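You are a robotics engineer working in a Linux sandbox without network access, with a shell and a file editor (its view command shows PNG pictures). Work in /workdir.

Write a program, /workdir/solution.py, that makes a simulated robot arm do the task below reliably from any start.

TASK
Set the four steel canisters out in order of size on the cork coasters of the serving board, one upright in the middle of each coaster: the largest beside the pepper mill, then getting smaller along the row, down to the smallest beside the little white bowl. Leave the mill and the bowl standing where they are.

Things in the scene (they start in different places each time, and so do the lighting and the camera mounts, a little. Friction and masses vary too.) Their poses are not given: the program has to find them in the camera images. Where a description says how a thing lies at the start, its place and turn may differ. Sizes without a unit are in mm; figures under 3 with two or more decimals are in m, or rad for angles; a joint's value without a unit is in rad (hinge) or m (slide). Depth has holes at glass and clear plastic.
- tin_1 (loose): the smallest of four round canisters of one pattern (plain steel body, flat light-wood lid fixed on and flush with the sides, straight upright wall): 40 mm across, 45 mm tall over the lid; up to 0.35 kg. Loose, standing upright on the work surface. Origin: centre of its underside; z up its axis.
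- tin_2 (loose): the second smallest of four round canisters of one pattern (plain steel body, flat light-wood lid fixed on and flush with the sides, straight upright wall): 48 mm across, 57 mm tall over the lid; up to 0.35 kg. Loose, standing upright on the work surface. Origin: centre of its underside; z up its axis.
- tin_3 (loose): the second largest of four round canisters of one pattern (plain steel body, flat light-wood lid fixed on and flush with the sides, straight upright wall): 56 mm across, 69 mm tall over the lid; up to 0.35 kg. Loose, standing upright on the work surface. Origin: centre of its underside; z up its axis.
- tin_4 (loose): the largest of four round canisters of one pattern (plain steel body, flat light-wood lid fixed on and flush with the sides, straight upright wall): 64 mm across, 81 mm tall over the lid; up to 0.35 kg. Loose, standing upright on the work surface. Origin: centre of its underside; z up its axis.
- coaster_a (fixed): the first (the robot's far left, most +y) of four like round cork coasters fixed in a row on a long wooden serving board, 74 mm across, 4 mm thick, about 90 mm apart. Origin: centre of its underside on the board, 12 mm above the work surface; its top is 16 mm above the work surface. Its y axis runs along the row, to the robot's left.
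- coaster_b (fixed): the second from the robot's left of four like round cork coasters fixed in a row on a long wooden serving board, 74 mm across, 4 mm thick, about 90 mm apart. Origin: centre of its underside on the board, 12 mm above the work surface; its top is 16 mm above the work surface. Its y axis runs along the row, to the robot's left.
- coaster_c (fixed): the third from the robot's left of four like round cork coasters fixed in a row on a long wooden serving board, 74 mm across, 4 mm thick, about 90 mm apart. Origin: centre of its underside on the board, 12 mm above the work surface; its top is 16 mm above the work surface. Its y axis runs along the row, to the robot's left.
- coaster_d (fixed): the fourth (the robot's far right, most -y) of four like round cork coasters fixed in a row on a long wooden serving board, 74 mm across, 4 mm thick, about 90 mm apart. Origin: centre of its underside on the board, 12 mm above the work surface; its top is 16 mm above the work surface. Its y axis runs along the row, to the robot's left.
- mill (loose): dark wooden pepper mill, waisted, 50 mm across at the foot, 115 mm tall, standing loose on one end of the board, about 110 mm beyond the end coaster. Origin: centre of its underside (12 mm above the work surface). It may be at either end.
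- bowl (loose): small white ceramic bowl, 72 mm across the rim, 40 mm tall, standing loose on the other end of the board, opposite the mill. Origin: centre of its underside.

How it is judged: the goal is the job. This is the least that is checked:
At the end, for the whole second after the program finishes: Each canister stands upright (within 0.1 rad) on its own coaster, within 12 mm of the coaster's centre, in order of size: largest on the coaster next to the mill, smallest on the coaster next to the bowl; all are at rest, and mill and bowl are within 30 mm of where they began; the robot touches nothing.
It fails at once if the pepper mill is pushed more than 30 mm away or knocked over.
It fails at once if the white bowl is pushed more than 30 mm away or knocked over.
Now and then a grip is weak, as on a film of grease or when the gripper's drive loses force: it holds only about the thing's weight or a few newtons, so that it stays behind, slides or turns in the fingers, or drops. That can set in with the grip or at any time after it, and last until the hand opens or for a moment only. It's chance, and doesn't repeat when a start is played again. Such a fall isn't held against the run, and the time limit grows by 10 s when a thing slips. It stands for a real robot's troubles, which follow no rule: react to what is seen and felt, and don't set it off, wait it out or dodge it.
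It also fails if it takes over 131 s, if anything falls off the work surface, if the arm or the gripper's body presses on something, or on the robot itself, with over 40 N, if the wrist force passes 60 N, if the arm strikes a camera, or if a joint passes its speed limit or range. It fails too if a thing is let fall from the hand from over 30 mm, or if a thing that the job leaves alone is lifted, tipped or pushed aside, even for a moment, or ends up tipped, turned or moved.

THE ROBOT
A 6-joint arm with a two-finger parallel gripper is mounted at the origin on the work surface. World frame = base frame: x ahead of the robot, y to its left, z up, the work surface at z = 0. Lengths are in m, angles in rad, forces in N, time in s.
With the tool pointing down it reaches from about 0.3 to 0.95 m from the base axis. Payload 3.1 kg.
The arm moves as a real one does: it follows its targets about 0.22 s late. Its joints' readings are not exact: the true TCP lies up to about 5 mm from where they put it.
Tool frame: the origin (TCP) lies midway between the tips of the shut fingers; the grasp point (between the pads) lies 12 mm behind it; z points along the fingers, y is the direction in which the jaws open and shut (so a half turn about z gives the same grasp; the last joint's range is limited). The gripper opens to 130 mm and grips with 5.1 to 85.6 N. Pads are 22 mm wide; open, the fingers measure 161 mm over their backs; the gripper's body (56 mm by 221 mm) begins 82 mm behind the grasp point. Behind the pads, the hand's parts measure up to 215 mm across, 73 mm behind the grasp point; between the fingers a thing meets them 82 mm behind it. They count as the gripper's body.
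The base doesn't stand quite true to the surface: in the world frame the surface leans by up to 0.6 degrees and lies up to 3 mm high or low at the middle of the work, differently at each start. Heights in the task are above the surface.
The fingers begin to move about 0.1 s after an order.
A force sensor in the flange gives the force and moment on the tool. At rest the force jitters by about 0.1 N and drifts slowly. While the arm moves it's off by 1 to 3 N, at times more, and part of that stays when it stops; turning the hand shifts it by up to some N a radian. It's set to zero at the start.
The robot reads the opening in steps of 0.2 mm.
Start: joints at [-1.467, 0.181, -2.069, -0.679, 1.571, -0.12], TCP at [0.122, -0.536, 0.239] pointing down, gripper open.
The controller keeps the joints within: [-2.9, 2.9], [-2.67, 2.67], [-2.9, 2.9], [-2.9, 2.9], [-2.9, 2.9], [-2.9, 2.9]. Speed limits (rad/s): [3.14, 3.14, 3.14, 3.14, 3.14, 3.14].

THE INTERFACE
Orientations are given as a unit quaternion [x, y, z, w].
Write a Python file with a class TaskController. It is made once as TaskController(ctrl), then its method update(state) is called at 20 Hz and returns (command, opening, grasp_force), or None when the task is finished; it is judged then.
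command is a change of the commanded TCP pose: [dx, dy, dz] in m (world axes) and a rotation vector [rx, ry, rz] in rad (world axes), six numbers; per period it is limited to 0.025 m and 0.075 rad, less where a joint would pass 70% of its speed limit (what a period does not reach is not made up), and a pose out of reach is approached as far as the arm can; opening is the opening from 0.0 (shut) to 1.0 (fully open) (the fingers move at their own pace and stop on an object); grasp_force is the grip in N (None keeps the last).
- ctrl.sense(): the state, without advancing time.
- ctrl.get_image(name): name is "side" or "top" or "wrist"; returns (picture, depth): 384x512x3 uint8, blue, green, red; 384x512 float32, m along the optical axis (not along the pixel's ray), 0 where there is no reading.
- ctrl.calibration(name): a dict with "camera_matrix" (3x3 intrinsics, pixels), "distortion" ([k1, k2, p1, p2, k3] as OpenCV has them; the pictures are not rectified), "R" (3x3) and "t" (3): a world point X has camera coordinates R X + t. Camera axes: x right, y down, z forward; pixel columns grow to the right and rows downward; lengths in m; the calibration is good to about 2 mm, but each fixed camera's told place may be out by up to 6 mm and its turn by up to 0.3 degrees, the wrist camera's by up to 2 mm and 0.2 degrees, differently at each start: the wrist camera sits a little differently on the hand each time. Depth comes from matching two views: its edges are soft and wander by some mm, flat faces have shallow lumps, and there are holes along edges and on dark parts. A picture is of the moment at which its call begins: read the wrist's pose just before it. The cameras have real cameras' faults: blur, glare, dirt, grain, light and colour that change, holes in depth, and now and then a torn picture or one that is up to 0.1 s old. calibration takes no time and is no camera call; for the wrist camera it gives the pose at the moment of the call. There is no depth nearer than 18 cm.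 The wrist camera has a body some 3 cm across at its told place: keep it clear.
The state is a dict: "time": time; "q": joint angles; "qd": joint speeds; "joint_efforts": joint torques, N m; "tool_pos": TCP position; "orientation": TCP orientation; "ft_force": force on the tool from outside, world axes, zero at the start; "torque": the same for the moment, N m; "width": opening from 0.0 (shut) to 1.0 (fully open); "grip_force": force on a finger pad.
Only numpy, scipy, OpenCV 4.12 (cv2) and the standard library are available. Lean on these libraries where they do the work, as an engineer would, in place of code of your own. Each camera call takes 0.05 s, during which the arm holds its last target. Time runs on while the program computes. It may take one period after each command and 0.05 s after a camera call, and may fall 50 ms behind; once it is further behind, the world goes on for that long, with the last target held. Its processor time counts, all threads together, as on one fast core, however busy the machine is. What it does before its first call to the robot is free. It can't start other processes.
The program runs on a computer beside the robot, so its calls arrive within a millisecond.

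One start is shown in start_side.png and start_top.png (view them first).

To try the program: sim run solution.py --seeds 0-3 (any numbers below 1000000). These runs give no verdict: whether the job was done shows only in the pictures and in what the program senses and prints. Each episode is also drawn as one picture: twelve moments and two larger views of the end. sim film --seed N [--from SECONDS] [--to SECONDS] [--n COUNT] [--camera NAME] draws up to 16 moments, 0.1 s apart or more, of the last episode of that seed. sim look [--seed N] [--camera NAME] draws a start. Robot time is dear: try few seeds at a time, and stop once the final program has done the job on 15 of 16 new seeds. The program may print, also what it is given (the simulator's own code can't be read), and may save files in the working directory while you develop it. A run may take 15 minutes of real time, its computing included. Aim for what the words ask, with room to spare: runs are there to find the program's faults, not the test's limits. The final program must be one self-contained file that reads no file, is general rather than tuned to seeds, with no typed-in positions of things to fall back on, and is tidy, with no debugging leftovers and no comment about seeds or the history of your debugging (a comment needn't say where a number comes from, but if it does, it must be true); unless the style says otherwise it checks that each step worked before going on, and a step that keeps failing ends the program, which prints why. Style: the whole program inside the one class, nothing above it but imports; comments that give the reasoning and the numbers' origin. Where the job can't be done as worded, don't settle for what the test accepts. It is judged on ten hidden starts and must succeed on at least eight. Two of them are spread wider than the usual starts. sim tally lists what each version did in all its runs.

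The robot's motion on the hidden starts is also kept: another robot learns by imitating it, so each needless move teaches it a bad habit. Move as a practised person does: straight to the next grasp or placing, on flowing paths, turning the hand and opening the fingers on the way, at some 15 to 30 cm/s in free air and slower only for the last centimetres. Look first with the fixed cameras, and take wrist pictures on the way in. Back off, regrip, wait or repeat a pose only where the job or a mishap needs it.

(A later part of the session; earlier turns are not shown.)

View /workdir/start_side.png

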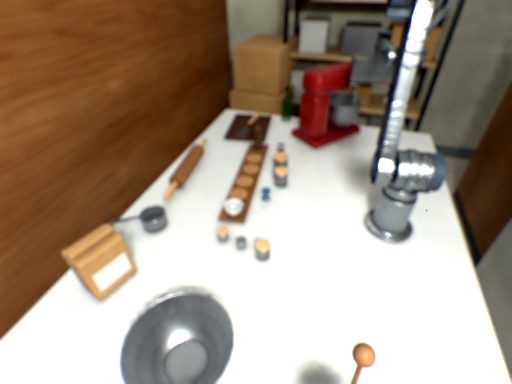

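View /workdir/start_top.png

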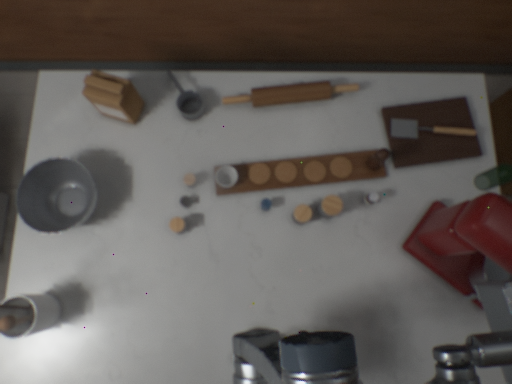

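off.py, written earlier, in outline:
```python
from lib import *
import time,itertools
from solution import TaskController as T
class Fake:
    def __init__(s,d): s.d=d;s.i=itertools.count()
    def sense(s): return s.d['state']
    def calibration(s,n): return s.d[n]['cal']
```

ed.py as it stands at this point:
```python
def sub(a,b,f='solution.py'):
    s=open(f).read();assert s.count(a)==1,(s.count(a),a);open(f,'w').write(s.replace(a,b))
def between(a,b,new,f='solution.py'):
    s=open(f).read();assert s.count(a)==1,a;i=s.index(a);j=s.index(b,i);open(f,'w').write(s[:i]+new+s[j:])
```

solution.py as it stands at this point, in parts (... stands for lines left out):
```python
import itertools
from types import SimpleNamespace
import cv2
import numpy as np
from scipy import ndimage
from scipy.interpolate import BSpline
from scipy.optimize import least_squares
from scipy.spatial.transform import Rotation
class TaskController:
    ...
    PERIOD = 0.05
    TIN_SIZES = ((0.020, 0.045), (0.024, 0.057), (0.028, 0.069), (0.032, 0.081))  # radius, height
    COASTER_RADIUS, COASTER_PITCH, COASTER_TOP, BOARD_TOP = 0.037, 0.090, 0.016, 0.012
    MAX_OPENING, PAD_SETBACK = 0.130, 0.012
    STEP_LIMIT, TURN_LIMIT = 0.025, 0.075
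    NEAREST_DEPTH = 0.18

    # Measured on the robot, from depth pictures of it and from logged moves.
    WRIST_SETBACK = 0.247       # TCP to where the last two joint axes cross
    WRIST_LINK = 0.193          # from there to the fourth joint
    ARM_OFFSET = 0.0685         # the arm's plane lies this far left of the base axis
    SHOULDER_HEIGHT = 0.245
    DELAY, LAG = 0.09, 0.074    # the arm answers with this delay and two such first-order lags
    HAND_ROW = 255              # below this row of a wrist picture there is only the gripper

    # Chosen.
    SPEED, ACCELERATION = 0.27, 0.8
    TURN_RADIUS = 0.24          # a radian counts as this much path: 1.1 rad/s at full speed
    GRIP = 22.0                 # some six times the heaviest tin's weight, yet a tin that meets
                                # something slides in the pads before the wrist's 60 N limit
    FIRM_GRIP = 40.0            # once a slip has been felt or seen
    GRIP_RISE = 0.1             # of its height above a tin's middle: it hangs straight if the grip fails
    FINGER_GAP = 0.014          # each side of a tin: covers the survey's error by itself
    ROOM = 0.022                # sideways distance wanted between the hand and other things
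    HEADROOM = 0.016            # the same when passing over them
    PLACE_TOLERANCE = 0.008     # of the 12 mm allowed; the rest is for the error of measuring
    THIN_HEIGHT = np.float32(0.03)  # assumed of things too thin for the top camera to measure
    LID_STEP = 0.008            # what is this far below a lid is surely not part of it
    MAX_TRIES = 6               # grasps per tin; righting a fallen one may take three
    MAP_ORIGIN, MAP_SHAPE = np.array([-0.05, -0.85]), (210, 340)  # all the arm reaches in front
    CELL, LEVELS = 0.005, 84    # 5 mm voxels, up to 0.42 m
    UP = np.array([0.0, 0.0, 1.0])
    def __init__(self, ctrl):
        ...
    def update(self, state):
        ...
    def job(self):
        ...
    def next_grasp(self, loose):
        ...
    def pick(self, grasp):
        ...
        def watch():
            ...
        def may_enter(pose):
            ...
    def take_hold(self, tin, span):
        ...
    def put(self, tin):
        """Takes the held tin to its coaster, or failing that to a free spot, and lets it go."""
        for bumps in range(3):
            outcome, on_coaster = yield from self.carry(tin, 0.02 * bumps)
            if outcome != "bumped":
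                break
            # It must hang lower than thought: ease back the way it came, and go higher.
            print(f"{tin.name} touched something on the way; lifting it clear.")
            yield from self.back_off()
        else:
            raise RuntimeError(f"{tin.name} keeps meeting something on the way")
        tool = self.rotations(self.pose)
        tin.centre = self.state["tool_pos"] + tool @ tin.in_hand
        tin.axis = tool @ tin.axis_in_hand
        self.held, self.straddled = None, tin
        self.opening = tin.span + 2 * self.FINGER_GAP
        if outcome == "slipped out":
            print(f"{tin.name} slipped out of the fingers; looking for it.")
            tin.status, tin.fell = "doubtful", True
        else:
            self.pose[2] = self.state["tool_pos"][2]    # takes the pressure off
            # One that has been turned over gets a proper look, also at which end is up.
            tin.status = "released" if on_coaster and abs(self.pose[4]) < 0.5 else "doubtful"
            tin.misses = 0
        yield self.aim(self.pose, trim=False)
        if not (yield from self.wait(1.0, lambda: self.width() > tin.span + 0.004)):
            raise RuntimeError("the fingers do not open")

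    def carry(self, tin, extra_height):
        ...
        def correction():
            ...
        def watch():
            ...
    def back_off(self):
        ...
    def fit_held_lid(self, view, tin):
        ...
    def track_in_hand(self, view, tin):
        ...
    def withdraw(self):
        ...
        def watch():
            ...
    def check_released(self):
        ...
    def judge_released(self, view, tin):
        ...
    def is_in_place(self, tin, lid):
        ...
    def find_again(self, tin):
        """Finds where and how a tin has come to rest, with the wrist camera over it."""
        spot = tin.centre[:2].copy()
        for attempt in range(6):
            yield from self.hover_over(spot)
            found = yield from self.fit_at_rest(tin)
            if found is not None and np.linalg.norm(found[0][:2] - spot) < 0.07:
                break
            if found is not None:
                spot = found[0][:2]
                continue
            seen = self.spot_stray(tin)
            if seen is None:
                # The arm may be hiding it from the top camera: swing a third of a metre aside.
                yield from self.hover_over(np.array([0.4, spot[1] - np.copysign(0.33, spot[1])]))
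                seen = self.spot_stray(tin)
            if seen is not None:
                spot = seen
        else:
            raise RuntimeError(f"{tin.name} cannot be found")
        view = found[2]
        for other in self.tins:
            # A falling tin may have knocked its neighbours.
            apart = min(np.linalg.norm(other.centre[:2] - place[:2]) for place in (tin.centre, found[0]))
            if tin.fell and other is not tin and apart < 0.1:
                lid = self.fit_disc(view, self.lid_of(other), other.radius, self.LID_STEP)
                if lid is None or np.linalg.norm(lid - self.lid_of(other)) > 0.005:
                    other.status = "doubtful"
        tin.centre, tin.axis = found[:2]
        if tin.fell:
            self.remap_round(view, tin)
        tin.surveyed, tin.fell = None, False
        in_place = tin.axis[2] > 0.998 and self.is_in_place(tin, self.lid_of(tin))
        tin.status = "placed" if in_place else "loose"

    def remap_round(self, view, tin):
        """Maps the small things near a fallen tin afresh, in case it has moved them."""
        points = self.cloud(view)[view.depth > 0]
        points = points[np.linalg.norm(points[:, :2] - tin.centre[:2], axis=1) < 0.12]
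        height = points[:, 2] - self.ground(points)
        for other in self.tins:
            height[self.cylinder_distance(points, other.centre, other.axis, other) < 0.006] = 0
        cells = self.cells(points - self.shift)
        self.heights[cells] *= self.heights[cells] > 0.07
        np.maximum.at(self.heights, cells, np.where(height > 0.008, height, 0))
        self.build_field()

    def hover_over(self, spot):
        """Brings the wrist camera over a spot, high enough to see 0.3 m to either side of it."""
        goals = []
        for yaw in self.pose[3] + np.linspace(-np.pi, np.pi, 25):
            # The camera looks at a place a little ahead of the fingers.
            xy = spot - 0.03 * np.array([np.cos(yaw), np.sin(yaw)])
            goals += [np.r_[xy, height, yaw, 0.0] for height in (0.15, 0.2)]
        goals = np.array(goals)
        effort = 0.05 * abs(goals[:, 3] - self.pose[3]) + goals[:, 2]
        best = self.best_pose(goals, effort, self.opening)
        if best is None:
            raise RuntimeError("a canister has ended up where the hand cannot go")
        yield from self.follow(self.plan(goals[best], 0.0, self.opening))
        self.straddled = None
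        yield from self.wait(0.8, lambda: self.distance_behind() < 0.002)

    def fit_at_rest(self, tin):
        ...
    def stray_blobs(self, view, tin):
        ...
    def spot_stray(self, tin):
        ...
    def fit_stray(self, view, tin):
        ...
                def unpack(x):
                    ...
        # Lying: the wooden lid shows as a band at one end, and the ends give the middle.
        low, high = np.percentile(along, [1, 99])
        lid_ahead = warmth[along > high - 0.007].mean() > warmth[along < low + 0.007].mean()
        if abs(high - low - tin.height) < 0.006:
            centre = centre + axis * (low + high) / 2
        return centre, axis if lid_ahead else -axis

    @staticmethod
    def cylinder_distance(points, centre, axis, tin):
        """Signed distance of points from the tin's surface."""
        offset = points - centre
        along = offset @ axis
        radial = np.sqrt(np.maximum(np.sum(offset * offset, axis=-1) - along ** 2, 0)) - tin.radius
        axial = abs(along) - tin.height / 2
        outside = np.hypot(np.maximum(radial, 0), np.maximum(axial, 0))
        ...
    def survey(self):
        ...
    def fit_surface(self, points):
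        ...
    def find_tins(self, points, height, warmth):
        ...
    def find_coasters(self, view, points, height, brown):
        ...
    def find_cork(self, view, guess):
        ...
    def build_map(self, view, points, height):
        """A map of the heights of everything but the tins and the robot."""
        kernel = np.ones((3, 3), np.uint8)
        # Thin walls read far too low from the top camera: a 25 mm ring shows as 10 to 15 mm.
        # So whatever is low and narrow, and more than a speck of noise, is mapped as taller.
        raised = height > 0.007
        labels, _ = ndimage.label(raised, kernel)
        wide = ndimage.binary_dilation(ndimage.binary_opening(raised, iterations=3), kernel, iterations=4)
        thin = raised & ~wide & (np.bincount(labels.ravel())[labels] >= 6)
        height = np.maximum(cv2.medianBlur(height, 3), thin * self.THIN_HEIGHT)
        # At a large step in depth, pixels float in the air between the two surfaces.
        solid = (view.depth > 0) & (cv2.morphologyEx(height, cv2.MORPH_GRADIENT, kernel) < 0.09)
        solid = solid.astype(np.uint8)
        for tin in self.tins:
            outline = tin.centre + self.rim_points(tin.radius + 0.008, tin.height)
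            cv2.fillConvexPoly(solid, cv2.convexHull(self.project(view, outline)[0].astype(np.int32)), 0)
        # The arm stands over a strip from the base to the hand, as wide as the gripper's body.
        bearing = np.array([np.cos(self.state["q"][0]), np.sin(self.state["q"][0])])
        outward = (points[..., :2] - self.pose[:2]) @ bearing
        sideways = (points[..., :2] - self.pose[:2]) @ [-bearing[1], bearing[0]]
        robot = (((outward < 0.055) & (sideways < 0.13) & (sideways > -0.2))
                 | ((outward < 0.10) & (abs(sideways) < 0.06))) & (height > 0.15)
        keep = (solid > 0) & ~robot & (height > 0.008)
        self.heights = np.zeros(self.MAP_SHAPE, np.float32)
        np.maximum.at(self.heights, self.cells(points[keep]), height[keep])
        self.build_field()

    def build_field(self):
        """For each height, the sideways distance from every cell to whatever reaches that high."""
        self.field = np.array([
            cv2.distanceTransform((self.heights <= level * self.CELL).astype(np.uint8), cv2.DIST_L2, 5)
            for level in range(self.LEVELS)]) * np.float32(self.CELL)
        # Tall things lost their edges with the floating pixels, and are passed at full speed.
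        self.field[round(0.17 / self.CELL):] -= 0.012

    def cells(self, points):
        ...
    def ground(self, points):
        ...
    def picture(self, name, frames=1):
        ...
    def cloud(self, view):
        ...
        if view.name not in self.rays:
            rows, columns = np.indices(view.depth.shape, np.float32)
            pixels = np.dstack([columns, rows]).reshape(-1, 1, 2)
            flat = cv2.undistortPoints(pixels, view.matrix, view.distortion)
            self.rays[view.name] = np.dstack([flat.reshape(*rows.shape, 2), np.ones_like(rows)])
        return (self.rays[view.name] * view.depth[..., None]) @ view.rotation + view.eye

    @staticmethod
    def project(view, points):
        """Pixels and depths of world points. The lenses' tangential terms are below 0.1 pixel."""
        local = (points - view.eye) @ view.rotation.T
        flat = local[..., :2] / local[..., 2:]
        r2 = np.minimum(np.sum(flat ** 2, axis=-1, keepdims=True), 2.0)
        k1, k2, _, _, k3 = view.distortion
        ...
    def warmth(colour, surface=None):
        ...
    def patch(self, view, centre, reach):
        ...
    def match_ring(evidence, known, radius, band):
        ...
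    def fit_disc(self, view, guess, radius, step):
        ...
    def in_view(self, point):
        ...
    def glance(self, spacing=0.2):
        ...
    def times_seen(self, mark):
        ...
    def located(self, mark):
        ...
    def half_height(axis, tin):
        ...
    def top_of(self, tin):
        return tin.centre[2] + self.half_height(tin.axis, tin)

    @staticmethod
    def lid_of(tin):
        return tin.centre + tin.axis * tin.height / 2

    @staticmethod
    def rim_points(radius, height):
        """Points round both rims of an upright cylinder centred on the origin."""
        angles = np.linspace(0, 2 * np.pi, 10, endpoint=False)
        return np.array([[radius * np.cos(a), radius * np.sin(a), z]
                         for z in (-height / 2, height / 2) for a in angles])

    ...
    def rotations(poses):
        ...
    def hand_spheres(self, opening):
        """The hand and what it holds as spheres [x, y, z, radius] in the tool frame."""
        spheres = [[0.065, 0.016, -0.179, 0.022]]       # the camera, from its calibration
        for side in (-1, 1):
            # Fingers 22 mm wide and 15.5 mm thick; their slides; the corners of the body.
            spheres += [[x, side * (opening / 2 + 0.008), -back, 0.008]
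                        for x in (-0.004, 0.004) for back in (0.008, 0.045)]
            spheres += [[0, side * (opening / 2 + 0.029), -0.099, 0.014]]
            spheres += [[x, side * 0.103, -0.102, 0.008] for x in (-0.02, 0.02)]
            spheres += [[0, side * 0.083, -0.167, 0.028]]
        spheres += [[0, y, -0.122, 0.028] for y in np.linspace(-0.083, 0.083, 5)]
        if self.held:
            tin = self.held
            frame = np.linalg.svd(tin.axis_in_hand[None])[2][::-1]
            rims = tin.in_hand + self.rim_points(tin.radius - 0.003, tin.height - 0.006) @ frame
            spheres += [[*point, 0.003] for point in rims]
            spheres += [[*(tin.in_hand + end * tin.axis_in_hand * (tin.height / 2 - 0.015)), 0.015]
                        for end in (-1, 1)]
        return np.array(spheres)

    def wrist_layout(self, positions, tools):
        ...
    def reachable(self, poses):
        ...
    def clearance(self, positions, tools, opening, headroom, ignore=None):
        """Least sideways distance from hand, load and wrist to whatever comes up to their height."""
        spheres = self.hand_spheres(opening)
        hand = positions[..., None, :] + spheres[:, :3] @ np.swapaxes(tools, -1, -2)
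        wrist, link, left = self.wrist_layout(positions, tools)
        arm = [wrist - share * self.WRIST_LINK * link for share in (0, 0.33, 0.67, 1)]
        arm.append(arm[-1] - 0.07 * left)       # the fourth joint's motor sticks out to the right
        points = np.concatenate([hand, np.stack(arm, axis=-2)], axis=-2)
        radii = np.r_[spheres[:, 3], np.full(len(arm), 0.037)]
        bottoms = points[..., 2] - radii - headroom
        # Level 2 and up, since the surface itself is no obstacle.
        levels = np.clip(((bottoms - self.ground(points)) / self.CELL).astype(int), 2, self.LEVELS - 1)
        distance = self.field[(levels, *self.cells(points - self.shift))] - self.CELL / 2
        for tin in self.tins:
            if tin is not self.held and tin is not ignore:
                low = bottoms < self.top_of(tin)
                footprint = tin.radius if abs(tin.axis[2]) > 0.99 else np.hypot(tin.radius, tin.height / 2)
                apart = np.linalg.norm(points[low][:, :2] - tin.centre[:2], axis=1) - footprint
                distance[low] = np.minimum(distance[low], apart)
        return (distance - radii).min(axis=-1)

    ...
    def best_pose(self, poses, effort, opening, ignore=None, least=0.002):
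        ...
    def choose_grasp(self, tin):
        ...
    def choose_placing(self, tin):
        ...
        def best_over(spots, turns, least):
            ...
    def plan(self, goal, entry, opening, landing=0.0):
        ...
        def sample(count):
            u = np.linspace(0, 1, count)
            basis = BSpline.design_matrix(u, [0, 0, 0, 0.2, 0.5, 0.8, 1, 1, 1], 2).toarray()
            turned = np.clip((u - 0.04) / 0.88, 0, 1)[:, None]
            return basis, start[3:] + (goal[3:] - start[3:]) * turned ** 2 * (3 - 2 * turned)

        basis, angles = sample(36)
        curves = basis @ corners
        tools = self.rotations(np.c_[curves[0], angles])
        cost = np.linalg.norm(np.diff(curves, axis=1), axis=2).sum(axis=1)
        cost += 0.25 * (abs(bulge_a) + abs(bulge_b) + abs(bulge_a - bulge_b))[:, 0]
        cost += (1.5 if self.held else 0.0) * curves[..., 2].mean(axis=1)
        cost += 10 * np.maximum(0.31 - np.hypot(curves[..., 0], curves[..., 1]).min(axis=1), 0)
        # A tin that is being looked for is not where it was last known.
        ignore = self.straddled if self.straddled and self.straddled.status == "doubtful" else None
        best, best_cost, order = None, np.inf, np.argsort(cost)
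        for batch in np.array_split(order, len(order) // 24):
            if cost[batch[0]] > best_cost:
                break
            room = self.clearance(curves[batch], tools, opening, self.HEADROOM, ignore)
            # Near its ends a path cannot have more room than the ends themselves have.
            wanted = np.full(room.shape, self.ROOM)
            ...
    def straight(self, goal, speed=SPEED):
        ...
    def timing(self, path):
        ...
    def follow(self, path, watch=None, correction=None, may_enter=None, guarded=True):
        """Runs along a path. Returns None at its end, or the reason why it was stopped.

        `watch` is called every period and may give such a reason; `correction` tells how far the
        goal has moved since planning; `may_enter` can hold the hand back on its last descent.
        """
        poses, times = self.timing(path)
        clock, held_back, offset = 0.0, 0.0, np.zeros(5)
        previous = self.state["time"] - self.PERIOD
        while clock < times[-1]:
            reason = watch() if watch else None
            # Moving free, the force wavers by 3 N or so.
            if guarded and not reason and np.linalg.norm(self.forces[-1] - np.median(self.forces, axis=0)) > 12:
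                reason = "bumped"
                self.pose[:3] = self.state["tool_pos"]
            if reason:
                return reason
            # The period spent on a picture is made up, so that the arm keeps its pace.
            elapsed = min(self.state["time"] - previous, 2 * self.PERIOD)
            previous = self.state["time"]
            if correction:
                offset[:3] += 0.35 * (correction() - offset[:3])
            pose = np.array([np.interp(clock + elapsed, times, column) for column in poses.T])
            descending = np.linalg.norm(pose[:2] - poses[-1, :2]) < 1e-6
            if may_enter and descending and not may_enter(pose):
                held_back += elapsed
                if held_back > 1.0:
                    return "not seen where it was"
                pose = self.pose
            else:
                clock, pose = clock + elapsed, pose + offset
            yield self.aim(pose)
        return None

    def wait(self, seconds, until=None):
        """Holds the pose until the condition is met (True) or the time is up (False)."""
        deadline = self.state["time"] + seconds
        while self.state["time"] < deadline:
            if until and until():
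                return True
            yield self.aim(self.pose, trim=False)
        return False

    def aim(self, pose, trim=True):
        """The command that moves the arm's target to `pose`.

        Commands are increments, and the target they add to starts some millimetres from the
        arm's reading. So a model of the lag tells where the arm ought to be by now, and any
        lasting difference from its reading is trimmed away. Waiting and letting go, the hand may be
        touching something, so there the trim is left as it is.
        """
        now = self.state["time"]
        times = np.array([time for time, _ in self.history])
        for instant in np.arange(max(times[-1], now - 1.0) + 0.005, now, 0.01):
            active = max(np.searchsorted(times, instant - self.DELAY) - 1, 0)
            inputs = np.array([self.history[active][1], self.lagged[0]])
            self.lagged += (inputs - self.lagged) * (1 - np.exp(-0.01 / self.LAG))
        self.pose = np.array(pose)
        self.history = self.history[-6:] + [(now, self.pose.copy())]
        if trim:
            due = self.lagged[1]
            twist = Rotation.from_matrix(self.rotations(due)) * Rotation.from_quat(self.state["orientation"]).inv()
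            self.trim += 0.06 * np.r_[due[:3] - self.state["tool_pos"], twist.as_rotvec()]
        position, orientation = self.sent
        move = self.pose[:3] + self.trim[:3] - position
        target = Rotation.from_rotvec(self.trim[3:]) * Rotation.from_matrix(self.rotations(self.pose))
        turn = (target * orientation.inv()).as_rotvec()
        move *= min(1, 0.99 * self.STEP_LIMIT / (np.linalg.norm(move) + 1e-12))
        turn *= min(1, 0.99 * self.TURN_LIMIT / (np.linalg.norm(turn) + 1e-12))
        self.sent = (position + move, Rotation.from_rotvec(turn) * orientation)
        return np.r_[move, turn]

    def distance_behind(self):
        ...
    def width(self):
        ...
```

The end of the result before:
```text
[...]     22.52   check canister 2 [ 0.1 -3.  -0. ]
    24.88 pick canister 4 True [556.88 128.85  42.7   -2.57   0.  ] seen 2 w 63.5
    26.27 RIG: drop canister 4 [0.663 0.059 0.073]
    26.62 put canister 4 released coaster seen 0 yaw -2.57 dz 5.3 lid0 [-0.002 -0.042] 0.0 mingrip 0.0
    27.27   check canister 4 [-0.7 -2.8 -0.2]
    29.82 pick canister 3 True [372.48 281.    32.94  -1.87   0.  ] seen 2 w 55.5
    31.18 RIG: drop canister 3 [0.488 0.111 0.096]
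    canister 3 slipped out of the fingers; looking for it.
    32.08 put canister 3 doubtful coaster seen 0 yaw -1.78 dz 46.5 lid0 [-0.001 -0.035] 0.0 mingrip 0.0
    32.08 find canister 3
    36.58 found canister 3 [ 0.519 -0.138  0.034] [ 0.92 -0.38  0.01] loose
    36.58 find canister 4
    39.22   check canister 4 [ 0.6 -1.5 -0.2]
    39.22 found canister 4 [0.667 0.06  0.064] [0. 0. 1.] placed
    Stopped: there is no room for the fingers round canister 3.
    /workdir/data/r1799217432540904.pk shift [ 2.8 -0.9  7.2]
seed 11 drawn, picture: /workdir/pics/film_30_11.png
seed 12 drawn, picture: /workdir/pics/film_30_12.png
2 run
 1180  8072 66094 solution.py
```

```bash
cd /workdir; cat > t9.py <<'E'
from off import *
np.set_printoptions(suppress=True,precision=1,linewidth=200)
I=[]
for f in sorted(glob.glob('data/r*.pk')):
    r=load(f);I.append(cv2.resize(hm(r['H'],r['H']>0,0,.1)[::-1,::-1][40:150,70:270],None,fx=4,fy=4,interpolation=0))
    # landing residuals
    L=r['L']
    for a,b in zip(L,L[1:]):
        if a[3] and not b[3]:
            t=r['tins'][int(a[3][-1])-1];print(a[3],'%.1f'%b[0]['time'],'yaw %.2f'%b[1][3],'reading-cmd',(b[0]['tool_pos']-b[1][:3])*1e3,'trim',b[4][:3]*1e3)
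cv2.imwrite('m.png',np.hstack(I))
E
python3 t9.py; grep -n "    def " solution.py | awk '{printf "%s %s; ",$1,$3}'
```

View /workdir/m.png

View /workdir/pics/film_30_12.png

```text
canister 1 5.1 yaw -1.43 reading-cmd [-0.4 -1.8  0. ] trim [ 0.8  1.7 -3.4]
canister 2 9.4 yaw -1.43 reading-cmd [-0.3 -1.9 -2.3] trim [-0.3  1.4 -5.5]
canister 2 16.3 yaw -2.74 reading-cmd [1.7 0.9 0. ] trim [ 1.4  4.7 -4.7]
canister 2 21.8 yaw -2.66 reading-cmd [-0.  -2.3  0. ] trim [ 0.8  1.5 -3.5]
canister 4 26.5 yaw -2.57 reading-cmd [ 1.3 -0.7  0. ] trim [ 1.5  2.  -3.2]
canister 3 31.7 yaw -1.78 reading-cmd [-53.2  23.1   2.7] trim [ 0.2  2.1 -4.1]
canister 4 8.3 yaw -1.52 reading-cmd [ 0.3 -1.4  0. ] trim [ 0.1 -0.2 -2.3]
canister 1 12.2 yaw -1.61 reading-cmd [-23.4 -52.7  -2.8] trim [ 0.4 -0.4 -2.6]
canister 1 19.3 yaw -1.00 reading-cmd [ 0.3 -2.9  0. ] trim [-0.2 -0.8 -2.4]
canister 2 28.2 yaw -2.13 reading-cmd [-2.4 -0.1 -4.4] trim [-1.7  0.7 -4.6]
canister 2 35.9 yaw -2.56 reading-cmd [ 0.4 -0.9  0. ] trim [ 0.3 -0.6 -2. ]
canister 2 44.7 yaw -2.55 reading-cmd [ 0.  -0.9  0. ] trim [ 0.2  0.7 -2.9]
canister 2 52.5 yaw -0.46 reading-cmd [-0.3 -2.3  0. ] trim [-1.3 -1.  -3.9]
canister 3 56.1 yaw -1.34 reading-cmd [-13.1  22.7 -17.7] trim [ 0.7  0.1 -2.1]
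canister 3 62.7 yaw -2.12 reading-cmd [ 0.9 -0.9  0. ] trim [ 0.5  0.  -1.8]
60: __init__(self,; 80: update(self,; 95: job(self):; 115: next_grasp(self,; 146: pick(self,; 155: watch():; 166: may_enter(pose):; 188: take_hold(self,; 198: put(self,; 226: carry(self,; 233: correction():; 237: watch():; 262: back_off(self):; 269: fit_held_lid(self,; 296: track_in_hand(self,; 311: withdraw(self):; 317: watch():; 324: check_released(self):; 330: judge_released(self,; 340: is_in_place(self,; 346: find_again(self,; 381: remap_round(self,; 393: hover_over(self,; 409: fit_at_rest(self,; 425: stray_blobs(self,; 445: spot_stray(self,; 453: fit_stray(self,; 466: unpack(x):; 500: cylinder_distance(points,; 511: survey(self):; 531: fit_surface(self,; 541: find_tins(self,; 568: find_coasters(self,; 604: find_cork(self,; 619: build_map(self,; 646: build_field(self):; 654: cells(self,; 659: ground(self,; 664: picture(self,; 682: cloud(self,; 692: project(view,; 702: warmth(colour,; 710: patch(self,; 721: match_ring(evidence,; 735: fit_disc(self,; 766: in_view(self,; 773: glance(self,; 802: times_seen(self,; 806: located(self,; 826: half_height(axis,; 829: top_of(self,; 833: lid_of(tin):; 837: rim_points(radius,; 844: rotations(poses):; 850: hand_spheres(self,; 870: wrist_layout(self,; 879: reachable(self,; 893: clearance(self,; 916: best_pose(self,; 924: choose_grasp(self,; 960: choose_placing(self,; 971: best_over(spots,; 1010: plan(self,; 1036: sample(count):; 1081: straight(self,; 1086: timing(self,; 1104: follow(self,; 1138: wait(self,; 1147: aim(self,; 1176: distance_behind(self):; 1179: width(self):;
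```

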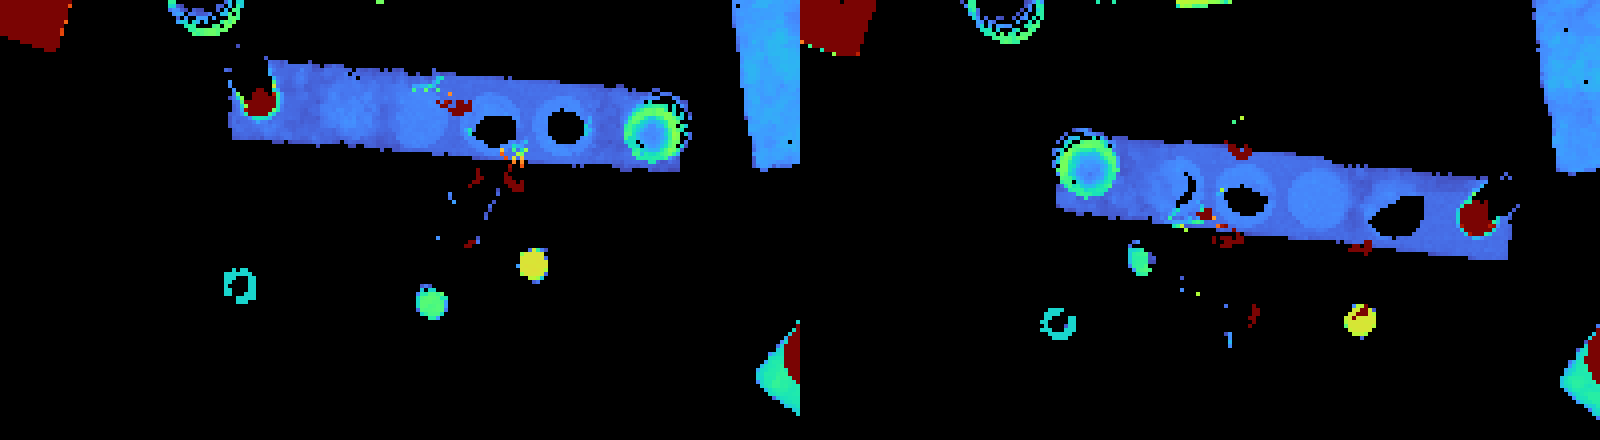

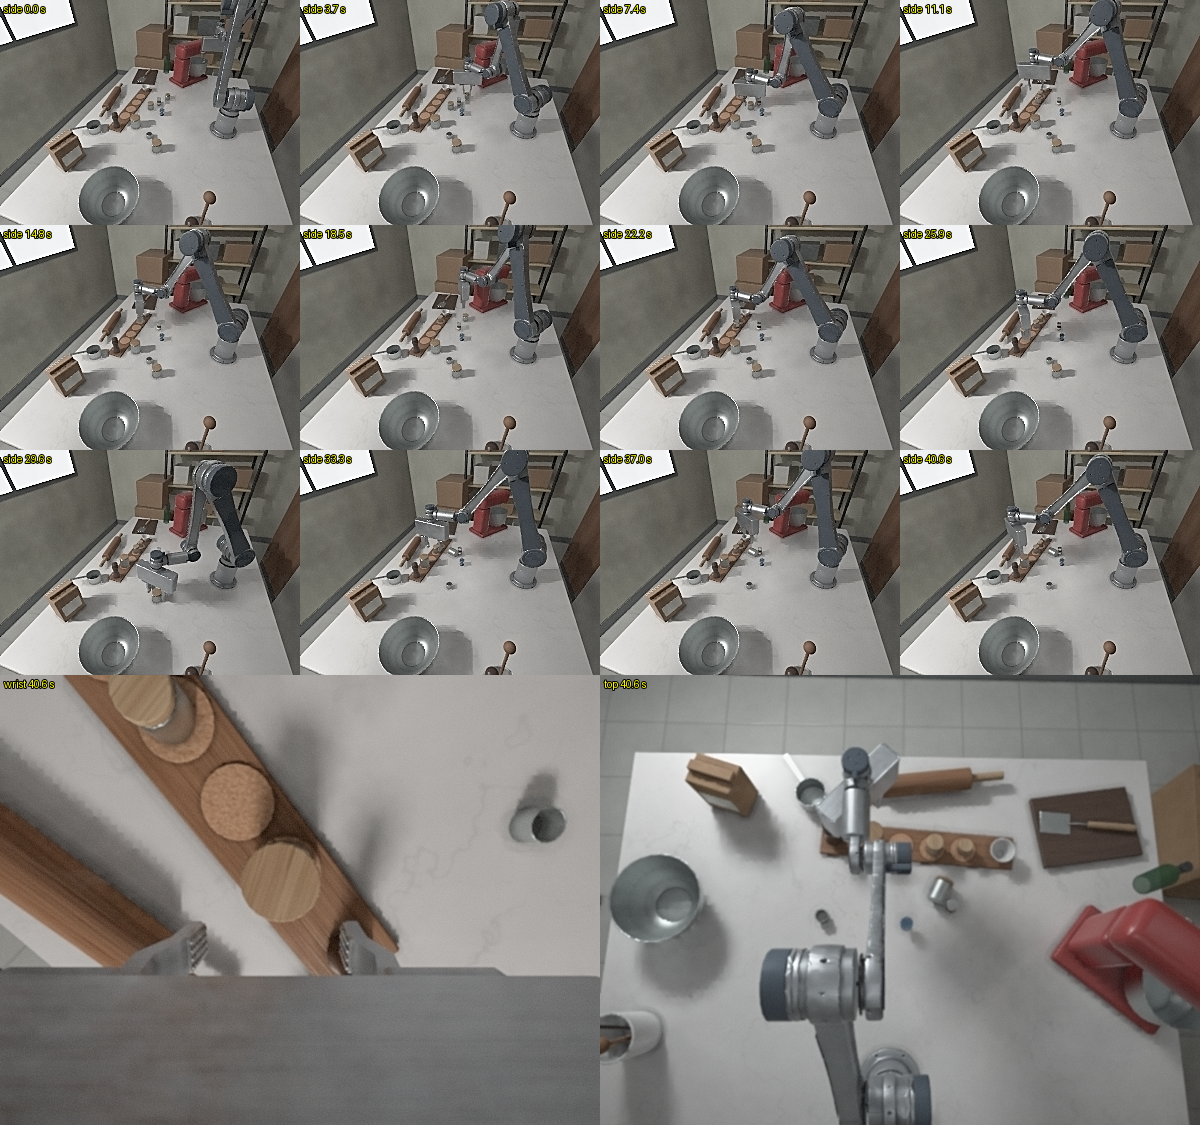

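```bash
cd /workdir; python3 - <<'E'
from ed import *
between("    def remap_round(","    def hover_over(",'''    def remap_round(self, view, tin):
        """Maps the small things near a fallen tin afresh, in case it has moved them."""
        points = self.cloud(view)
        height = points[..., 2] - self.ground(points)
        near = (view.depth > 0) & (np.linalg.norm(points[..., :2] - tin.centre[:2], axis=2) < 0.12)
        under = near & (self.cylinder_distance(points, tin.centre, tin.axis, tin) < 0.003)
        cells = self.cells(points[under | (near & (height < 0.004))] - self.shift)
        self.heights[cells] *= self.heights[cells] != self.THIN_HEIGHT
        # The fingers are higher than 0.1 m, and the opening drops the pixels that float below them.
        things = ndimage.binary_opening(near & (height > 0.008) & (height < 0.1) & ~self.tin_pixels(view))
        np.maximum.at(self.heights, self.cells(points[things] - self.shift), height[things])
        self.build_field()

''')
between("        solid = solid.astype(np.uint8)","        # The arm stands over","")
sub("keep = (solid > 0) & ~robot &","keep = solid & ~robot & ~self.tin_pixels(view) &")
sub('''    def build_field(self):''','''    def tin_pixels(self, view):
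        """Where a picture shows the tins, with 8 mm round them for the soft edges of depth."""
        mask = np.zeros(view.depth.shape, np.uint8)
        for tin in self.tins:
            rims = tin.centre + self.rim_points(tin.axis, tin.radius + 0.008, tin.height + 0.008)
            pixels, depth = self.project(view, rims)
            if depth.min() > 0.05:
                cv2.fillConvexPoly(mask, cv2.convexHull(pixels.astype(np.int32)), 1)
        return mask > 0

    def build_field(self):''')
between("    def rim_points(","    @staticmethod\n    def rotations",'''    def rim_points(axis, radius, height):
        """Points round both rims of a cylinder centred on the origin."""
        u, v = np.linalg.svd(axis[None])[2][1:]
        return np.array([radius * (np.cos(a) * u + np.sin(a) * v) + end * axis * height / 2
                         for end in (-1, 1) for a in np.linspace(0, 2 * np.pi, 10, endpoint=False)])

''')
between("            frame = np.linalg.svd(tin.axis_in_hand","            spheres += [[*point",'''            rims = tin.in_hand + self.rim_points(tin.axis_in_hand, tin.radius - 0.003, tin.height - 0.006)
''')
between("        bottoms = points[..., 2] - radii - headroom","        distance = self.field",'''        ground = self.ground(points)
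        bottoms = points[..., 2] - radii - ground
        # The board is fixed and has to be come close to, so over it 12 mm of headroom will do.
        bottoms = np.maximum(bottoms - headroom, np.minimum(bottoms - 0.012, self.COASTER_TOP + 0.010))
        # Level 2 and up, since the surface itself is no obstacle.
        levels = np.clip((bottoms / self.CELL).astype(int), 2, self.LEVELS - 1)
''')
sub("low = bottoms < self.top_of(tin)","low = bottoms + ground < self.top_of(tin)")
sub("opening, self.HEADROOM, ignore)","opening, headroom, ignore)")
sub("        best, best_cost, order =","        headroom = self.LADEN_HEADROOM if self.held else self.HEADROOM\n        best, best_cost, order =")
sub("    PLACE_TOLERANCE =","    LADEN_HEADROOM = 0.035      # under a tin, which can slide about this far before it drops\n    PLACE_TOLERANCE =")
sub("            yield self.aim(pose)\n","            # Joint friction leaves a few millimetres after a move, which matter on the way down.\n            yield self.aim(pose, trim_gain=0.13 if descending else 0.06)\n")
s=open('solution.py').read().replace("self.aim(self.pose, trim=False)","self.aim(self.pose)");open('solution.py','w').write(s)
sub("def aim(self, pose, trim=True):","def aim(self, pose, trim_gain=0.0):")
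between("        if trim:\n","        position, orientation = self.sent",'''        due = self.lagged[1]
        twist = Rotation.from_matrix(self.rotations(due)) * Rotation.from_quat(self.state["orientation"]).inv()
        self.trim += trim_gain * np.r_[due[:3] - self.state["tool_pos"], twist.as_rotvec()]
''')
E
cat > t10.py <<'E'
from off import *
np.set_printoptions(suppress=True,precision=3,linewidth=200)
I=[]
for f,k,tt in (('data/r1799217432540904.pk',2,36.7),('data/r1799217432580798.pk',1,30.4)):
  r=load(f);c=T(Fake(D[0]));c.picture=lambda n,f=1:r['P'][0][1];c.pose=r['L'][0][1].copy();c.survey();c.tins=r['tins'];c.sightings=r['S'];c.shift=r['shift']
  st,v,_=[p for p in r['P'] if p[0]['time']<tt and p[1].name=='wrist'][-1];t=c.tins[k];fit=c.fit_stray(v,t);print(st['time'],fit)
  if fit:
    t.centre,t.axis=fit;c.remap_round(v,t);c.pose=np.r_[.6,0,.15,-2,0]
    try:print(c.choose_grasp(t))
    except RuntimeError as e:print(e)
  I.append(np.hstack([v.colour,cv2.resize(hm(c.heights,c.heights>0,0,.1)[::-1,::-1][40:136,70:270],None,fx=4,fy=4,interpolation=0)]))
cv2.imwrite('m.png',np.vstack(I))
E
export OMP_NUM_THREADS=1 OPENBLAS_NUM_THREADS=1; python3 t10.py; python3 dry.py | grep -v "tight.* -0\.[34]"
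```

View /workdir/m.png

```text
36.4333 (array([ 0.519, -0.138,  0.034]), array([ 0.925, -0.38 ,  0.008]))
(array([ 0.519, -0.138,  0.026, -1.961,  0.   ]), 0.069, 0.085)
30.25 (array([ 0.54 , -0.056,  0.04 ]), array([ 0.893, -0.45 , -0.001]))
(array([ 0.534, -0.054,  0.034, -0.467,  0.525]), 0.048, 0.076)
Counter({'gap 14': 719, 'ok': 180, 'gap 8': 1})
cpu [0.004 0.005 0.005 0.009 0.062 0.118 0.216] 
dur [19.043 19.303 20.8   22.209 24.285 26.291 26.626] 
room [0.002 0.009 0.021 0.034 0.135 0.25  0.314] 
turn [0.    0.    0.    0.48  2.182 2.985 3.84 ] 
top [0.072 0.074 0.084 0.123 0.234 0.236 0.303]
```

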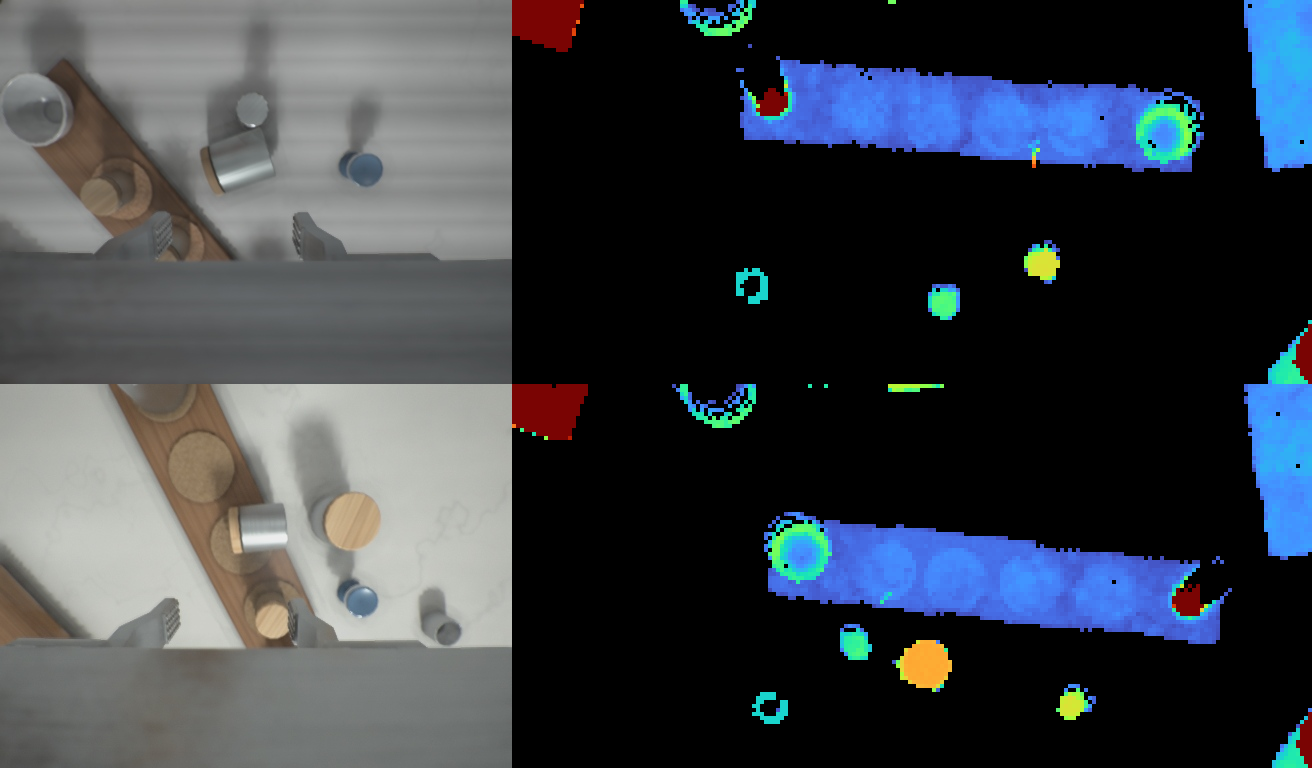

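```bash
cd /workdir; python3 - <<'E'
from ed import *
between("    def remap_round(","    def hover_over(",'''    def remap_round(self, view, tin):
        """Amends the surveyed map round a tin found again, in case it has pushed small things about."""
        points = self.cloud(view)
        height = points[..., 2] - self.ground(points)
        near = (view.depth > 0) & (np.linalg.norm(points[..., :2] - tin.centre[:2], axis=2) < 0.08)
        near[self.FINGER_ROW:] = False
        bare = near & ((height < 0.004) | (self.cylinder_distance(points, tin.centre, tin.axis, tin) < 0.003))
        self.heights = self.surveyed_heights.copy()
        cells = self.cells(points[bare] - self.shift)
        self.heights[cells] *= self.heights[cells] != self.THIN_HEIGHT
        things = ndimage.binary_opening(near & (height > 0.008) & ~self.tin_pixels(view))
        np.maximum.at(self.heights, self.cells(points[things] - self.shift), height[things])
        self.build_field()

''')
sub('''        if tin.fell:
            self.remap_round(view, tin)
''','''        self.remap_round(view, tin)
''')
sub("height[keep])\n","height[keep])\n        self.surveyed_heights = self.heights\n")
sub("    HAND_ROW = 255              # below this row of a wrist picture there is only the gripper","    FINGER_ROW, HAND_ROW = 205, 255     # rows of a wrist picture where fingers and gripper body begin")
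E
python3 t10.py; rm data/r*.pk; cat solution.py devtail.py > dev.py && sim run dev.py --seeds 20-23
```

```text
36.4333 (array([ 0.519, -0.138,  0.034]), array([ 0.925, -0.38 ,  0.008]))
(array([ 0.519, -0.138,  0.026, -1.961,  0.   ]), 0.069, 0.097)
30.25 (array([ 0.54 , -0.056,  0.04 ]), array([ 0.893, -0.45 , -0.001]))
(array([ 0.534, -0.054,  0.034, -0.467,  0.525]), 0.048, 0.076)
seed 20: ran (23.37 s, 0.23 s of it while the program computed)
  peaks (forces smoothed over 0.04 s; joint_speed as a share of its limit): {'wrist_N': 8.97, 'joint_speed': 0.25}
  printed:
    2.98 pick canister 4 True [ 358.68 -310.24   42.57   -1.35    0.  ] seen 2 w 63.5
    5.38 put canister 4 released coaster seen 0 yaw -1.35 dz 3.6 lid0 [-0.    -0.038] 0.0 mingrip 22.0
    6.03   check canister 4 [ 1.9 -2.9  1.2]
    7.78 pick canister 3 True [ 467.58 -136.09   34.63   -1.35    0.  ] seen 2 w 55.5
    9.82 put canister 3 released coaster seen 2 yaw -1.35 dz 1.6 lid0 [-0.    -0.035] 0.0 mingrip 22.0
    10.47   check canister 3 [ 2.6 -2.3 -0.1]
    13.03 pick canister 1 True [410.69 197.42  17.46  -0.73   0.  ] seen 2 w 39.4
    15.38 put canister 1 released coaster seen 2 yaw -0.73 dz 1.5 lid0 [-0.003 -0.027] 0.0 mingrip 22.0
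    15.97   check canister 1 [ 3.8 -2.  -0. ]
    18.18 pick canister 2 True [470.54 323.78  24.52  -1.     0.  ] seen 2 w 47.4
    21.07 put canister 2 released coaster seen 2 yaw -1.00 dz 1.0 lid0 [-0.001 -0.032] 0.0 mingrip 22.0
    21.68   check canister 2 [ 1.8  0.9 -0.1]
    Done: all four canisters were seen standing on their coasters.
    /workdir/data/r1799217644019606.pk shift [ 4.7  6.8 -2.6]
seed 21: ran (32.17 s, 0.78 s of it while the program computed)
  peaks (forces smoothed over 0.04 s; joint_speed as a share of its limit): {'wrist_N': 10.68, 'joint_speed': 0.31}
  printed:
    3.54 pick canister 4 True [ 516.01 -328.31   43.03   -1.44    0.  ] seen 2 w 63.5
    canister 4 has slid 6 mm in the fingers.
    canister 4 slipped out of the fingers; looking for it.
    4.54 put canister 4 doubtful coaster seen 0 yaw -1.44 dz 32.9 lid0 [-0.004 -0.038] 0.006000000000000005 mingrip 0.0
    4.54 find canister 4
    6.15   check canister 4 [-106.5 -531.2  -15.3]
    6.15 found canister 4 [ 0.517 -0.325  0.047] [0. 0. 1.] loose
    7.87 pick canister 4 True [ 516.57 -324.62   43.02   -1.44    0.  ] seen 2 w 63.5
    11.27 put canister 4 released coaster seen 0 yaw -1.44 dz 2.1 lid0 [ 0.001 -0.043] 0.0 mingrip 22.0
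    11.92   check canister 4 [ 3.7 -1.8 -0.3]
    13.87 pick canister 3 True [391.11 204.78  33.9   -1.78   0.  ] seen 2 w 55.5
    16.07 put canister 3 released coaster seen 3 yaw -1.78 dz 2.4 lid0 [-0.003 -0.037] 0.0 mingrip 22.0
    16.67   check canister 3 [ 3.8 -1.8 -0.2]
    19.27 pick canister 1 True [517.93 224.04  18.64  -0.3    0.  ] seen 2 w 39.4
    canister 1 has slid 15 mm in the fingers.
    22.87 put canister 1 released coaster seen 2 yaw -0.30 dz -14.4 lid0 [ 0.003 -0.04 ] 0.01500000000000001 mingrip 22.0
    23.57 pick canister 2 False [558.12 -79.02  96.28  -0.47   0.  ] seen 0 w 74.8
    23.57 find canister 1
    24.95   check canister 1 [2.6 0.4 0.3]
    24.95 found canister 1 [ 0.59  -0.057  0.043] [0. 0. 1.] placed
    27.52 pick canister 2 True [ 444.52 -161.73   27.99   -1.52    0.  ] seen 2 w 47.4
    29.82 put canister 2 released coaster seen 3 yaw -1.52 dz 1.5 lid0 [ 0.001 -0.033] 0.0 mingrip 22.0
    30.43   check canister 2 [ 3.3 -3.   0. ]
    Done: all four canisters were seen standing on their coasters.
    /workdir/data/r1799217644036076.pk shift [-2.7 -3.  -2. ]
seed 22: ran (23.0 s, 0.25 s of it while the program computed)
  peaks (forces smoothed over 0.04 s; joint_speed as a share of its limit): {'wrist_N': 18.9, 'joint_speed': 0.34}
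  printed:
    3.70 pick canister 2 True [ 569.61 -357.36   24.67   -1.35    0.  ] seen 2 w 47.4
    6.45 put canister 2 released coaster seen 1 yaw -1.35 dz 2.7 lid0 [-0.005 -0.028] 0.0 mingrip 22.0
    7.05   check canister 2 [ 2.3 -3.1 -0.2]
    8.80 pick canister 1 True [452.17  78.18  16.13  -1.61   0.  ] seen 2 w 39.4
    11.40 put canister 1 released coaster seen 5 yaw -1.61 dz 2.1 lid0 [-0.003 -0.022] 0.0 mingrip 22.0
    11.95   check canister 1 [ 2.7 -2.7 -0.3]
    13.60 pick canister 3 True [492.51 -11.65  30.71  -1.61   0.  ] seen 3 w 55.5
    15.60 put canister 3 released coaster seen 2 yaw -1.61 dz 2.0 lid0 [-0.002 -0.033] 0.0 mingrip 22.0
    16.20   check canister 3 [ 3.  -4.1 -0.2]
    18.35 pick canister 4 True [459.76 321.23  37.32  -1.17   0.  ] seen 2 w 63.5
    20.60 put canister 4 released coaster seen 2 yaw -1.17 dz 1.8 lid0 [-0.003 -0.04 ] 0.0 mingrip 22.0
    21.25   check canister 4 [ 3.2  0.3 -0.3]
    Done: all four canisters were seen standing on their coasters.
    /workdir/data/r1799217644020501.pk shift [ 6.7  6.2 -2.8]
seed 23: ran (23.08 s, 0.23 s of it while the program computed)
  peaks (forces smoothed over 0.04 s; joint_speed as a share of its limit): {'wrist_N': 13.95, 'joint_speed': 0.37}
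  printed:
    3.43 pick canister 2 True [ 492.58 -298.3    31.18   -1.43    0.  ] seen 2 w 47.4
    6.23 put canister 2 released coaster seen 1 yaw -1.43 dz 1.9 lid0 [-0.004 -0.026] 0.0 mingrip 22.0
    6.83   check canister 2 [ 2.3 -3.3  0. ]
    8.83 pick canister 1 True [ 489.57 -107.09   22.73   -0.65    0.  ] seen 2 w 39.4
    10.73 put canister 1 released coaster seen 5 yaw -0.74 dz 1.9 lid0 [ 0.001 -0.025] 0.0 mingrip 22.0
    11.33   check canister 1 [ 3.4 -3.2  0.1]
    13.38 pick canister 3 True [479.79  28.25  36.5   -1.61   0.  ] seen 2 w 55.5
    15.38 put canister 3 released coaster seen 1 yaw -1.61 dz 2.0 lid0 [-0.003 -0.034] 0.0 mingrip 21.9
    15.98   check canister 3 [ 3.2 -1.6  0. ]
    18.18 pick canister 4 True [373.17 288.04  42.1   -1.61   0.  ] seen 2 w 63.5
    20.68 put canister 4 released coaster seen 2 yaw -1.61 dz 1.6 lid0 [-0.003 -0.035] 0.0 mingrip 22.0
    21.33   check canister 4 [ 3.5 -0.1  0.2]
    Done: all four canisters were seen standing on their coasters.
    /workdir/data/r1799217644010863.pk shift [3.2 8.4 1.4]
seed 20 drawn, picture: /workdir/pics/film_34_20.png
seed 21 drawn, picture: /workdir/pics/film_34_21.png
seed 22 drawn, picture: /workdir/pics/film_34_22.png
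seed 23 drawn, picture: /workdir/pics/film_34_23.png
4 run
```

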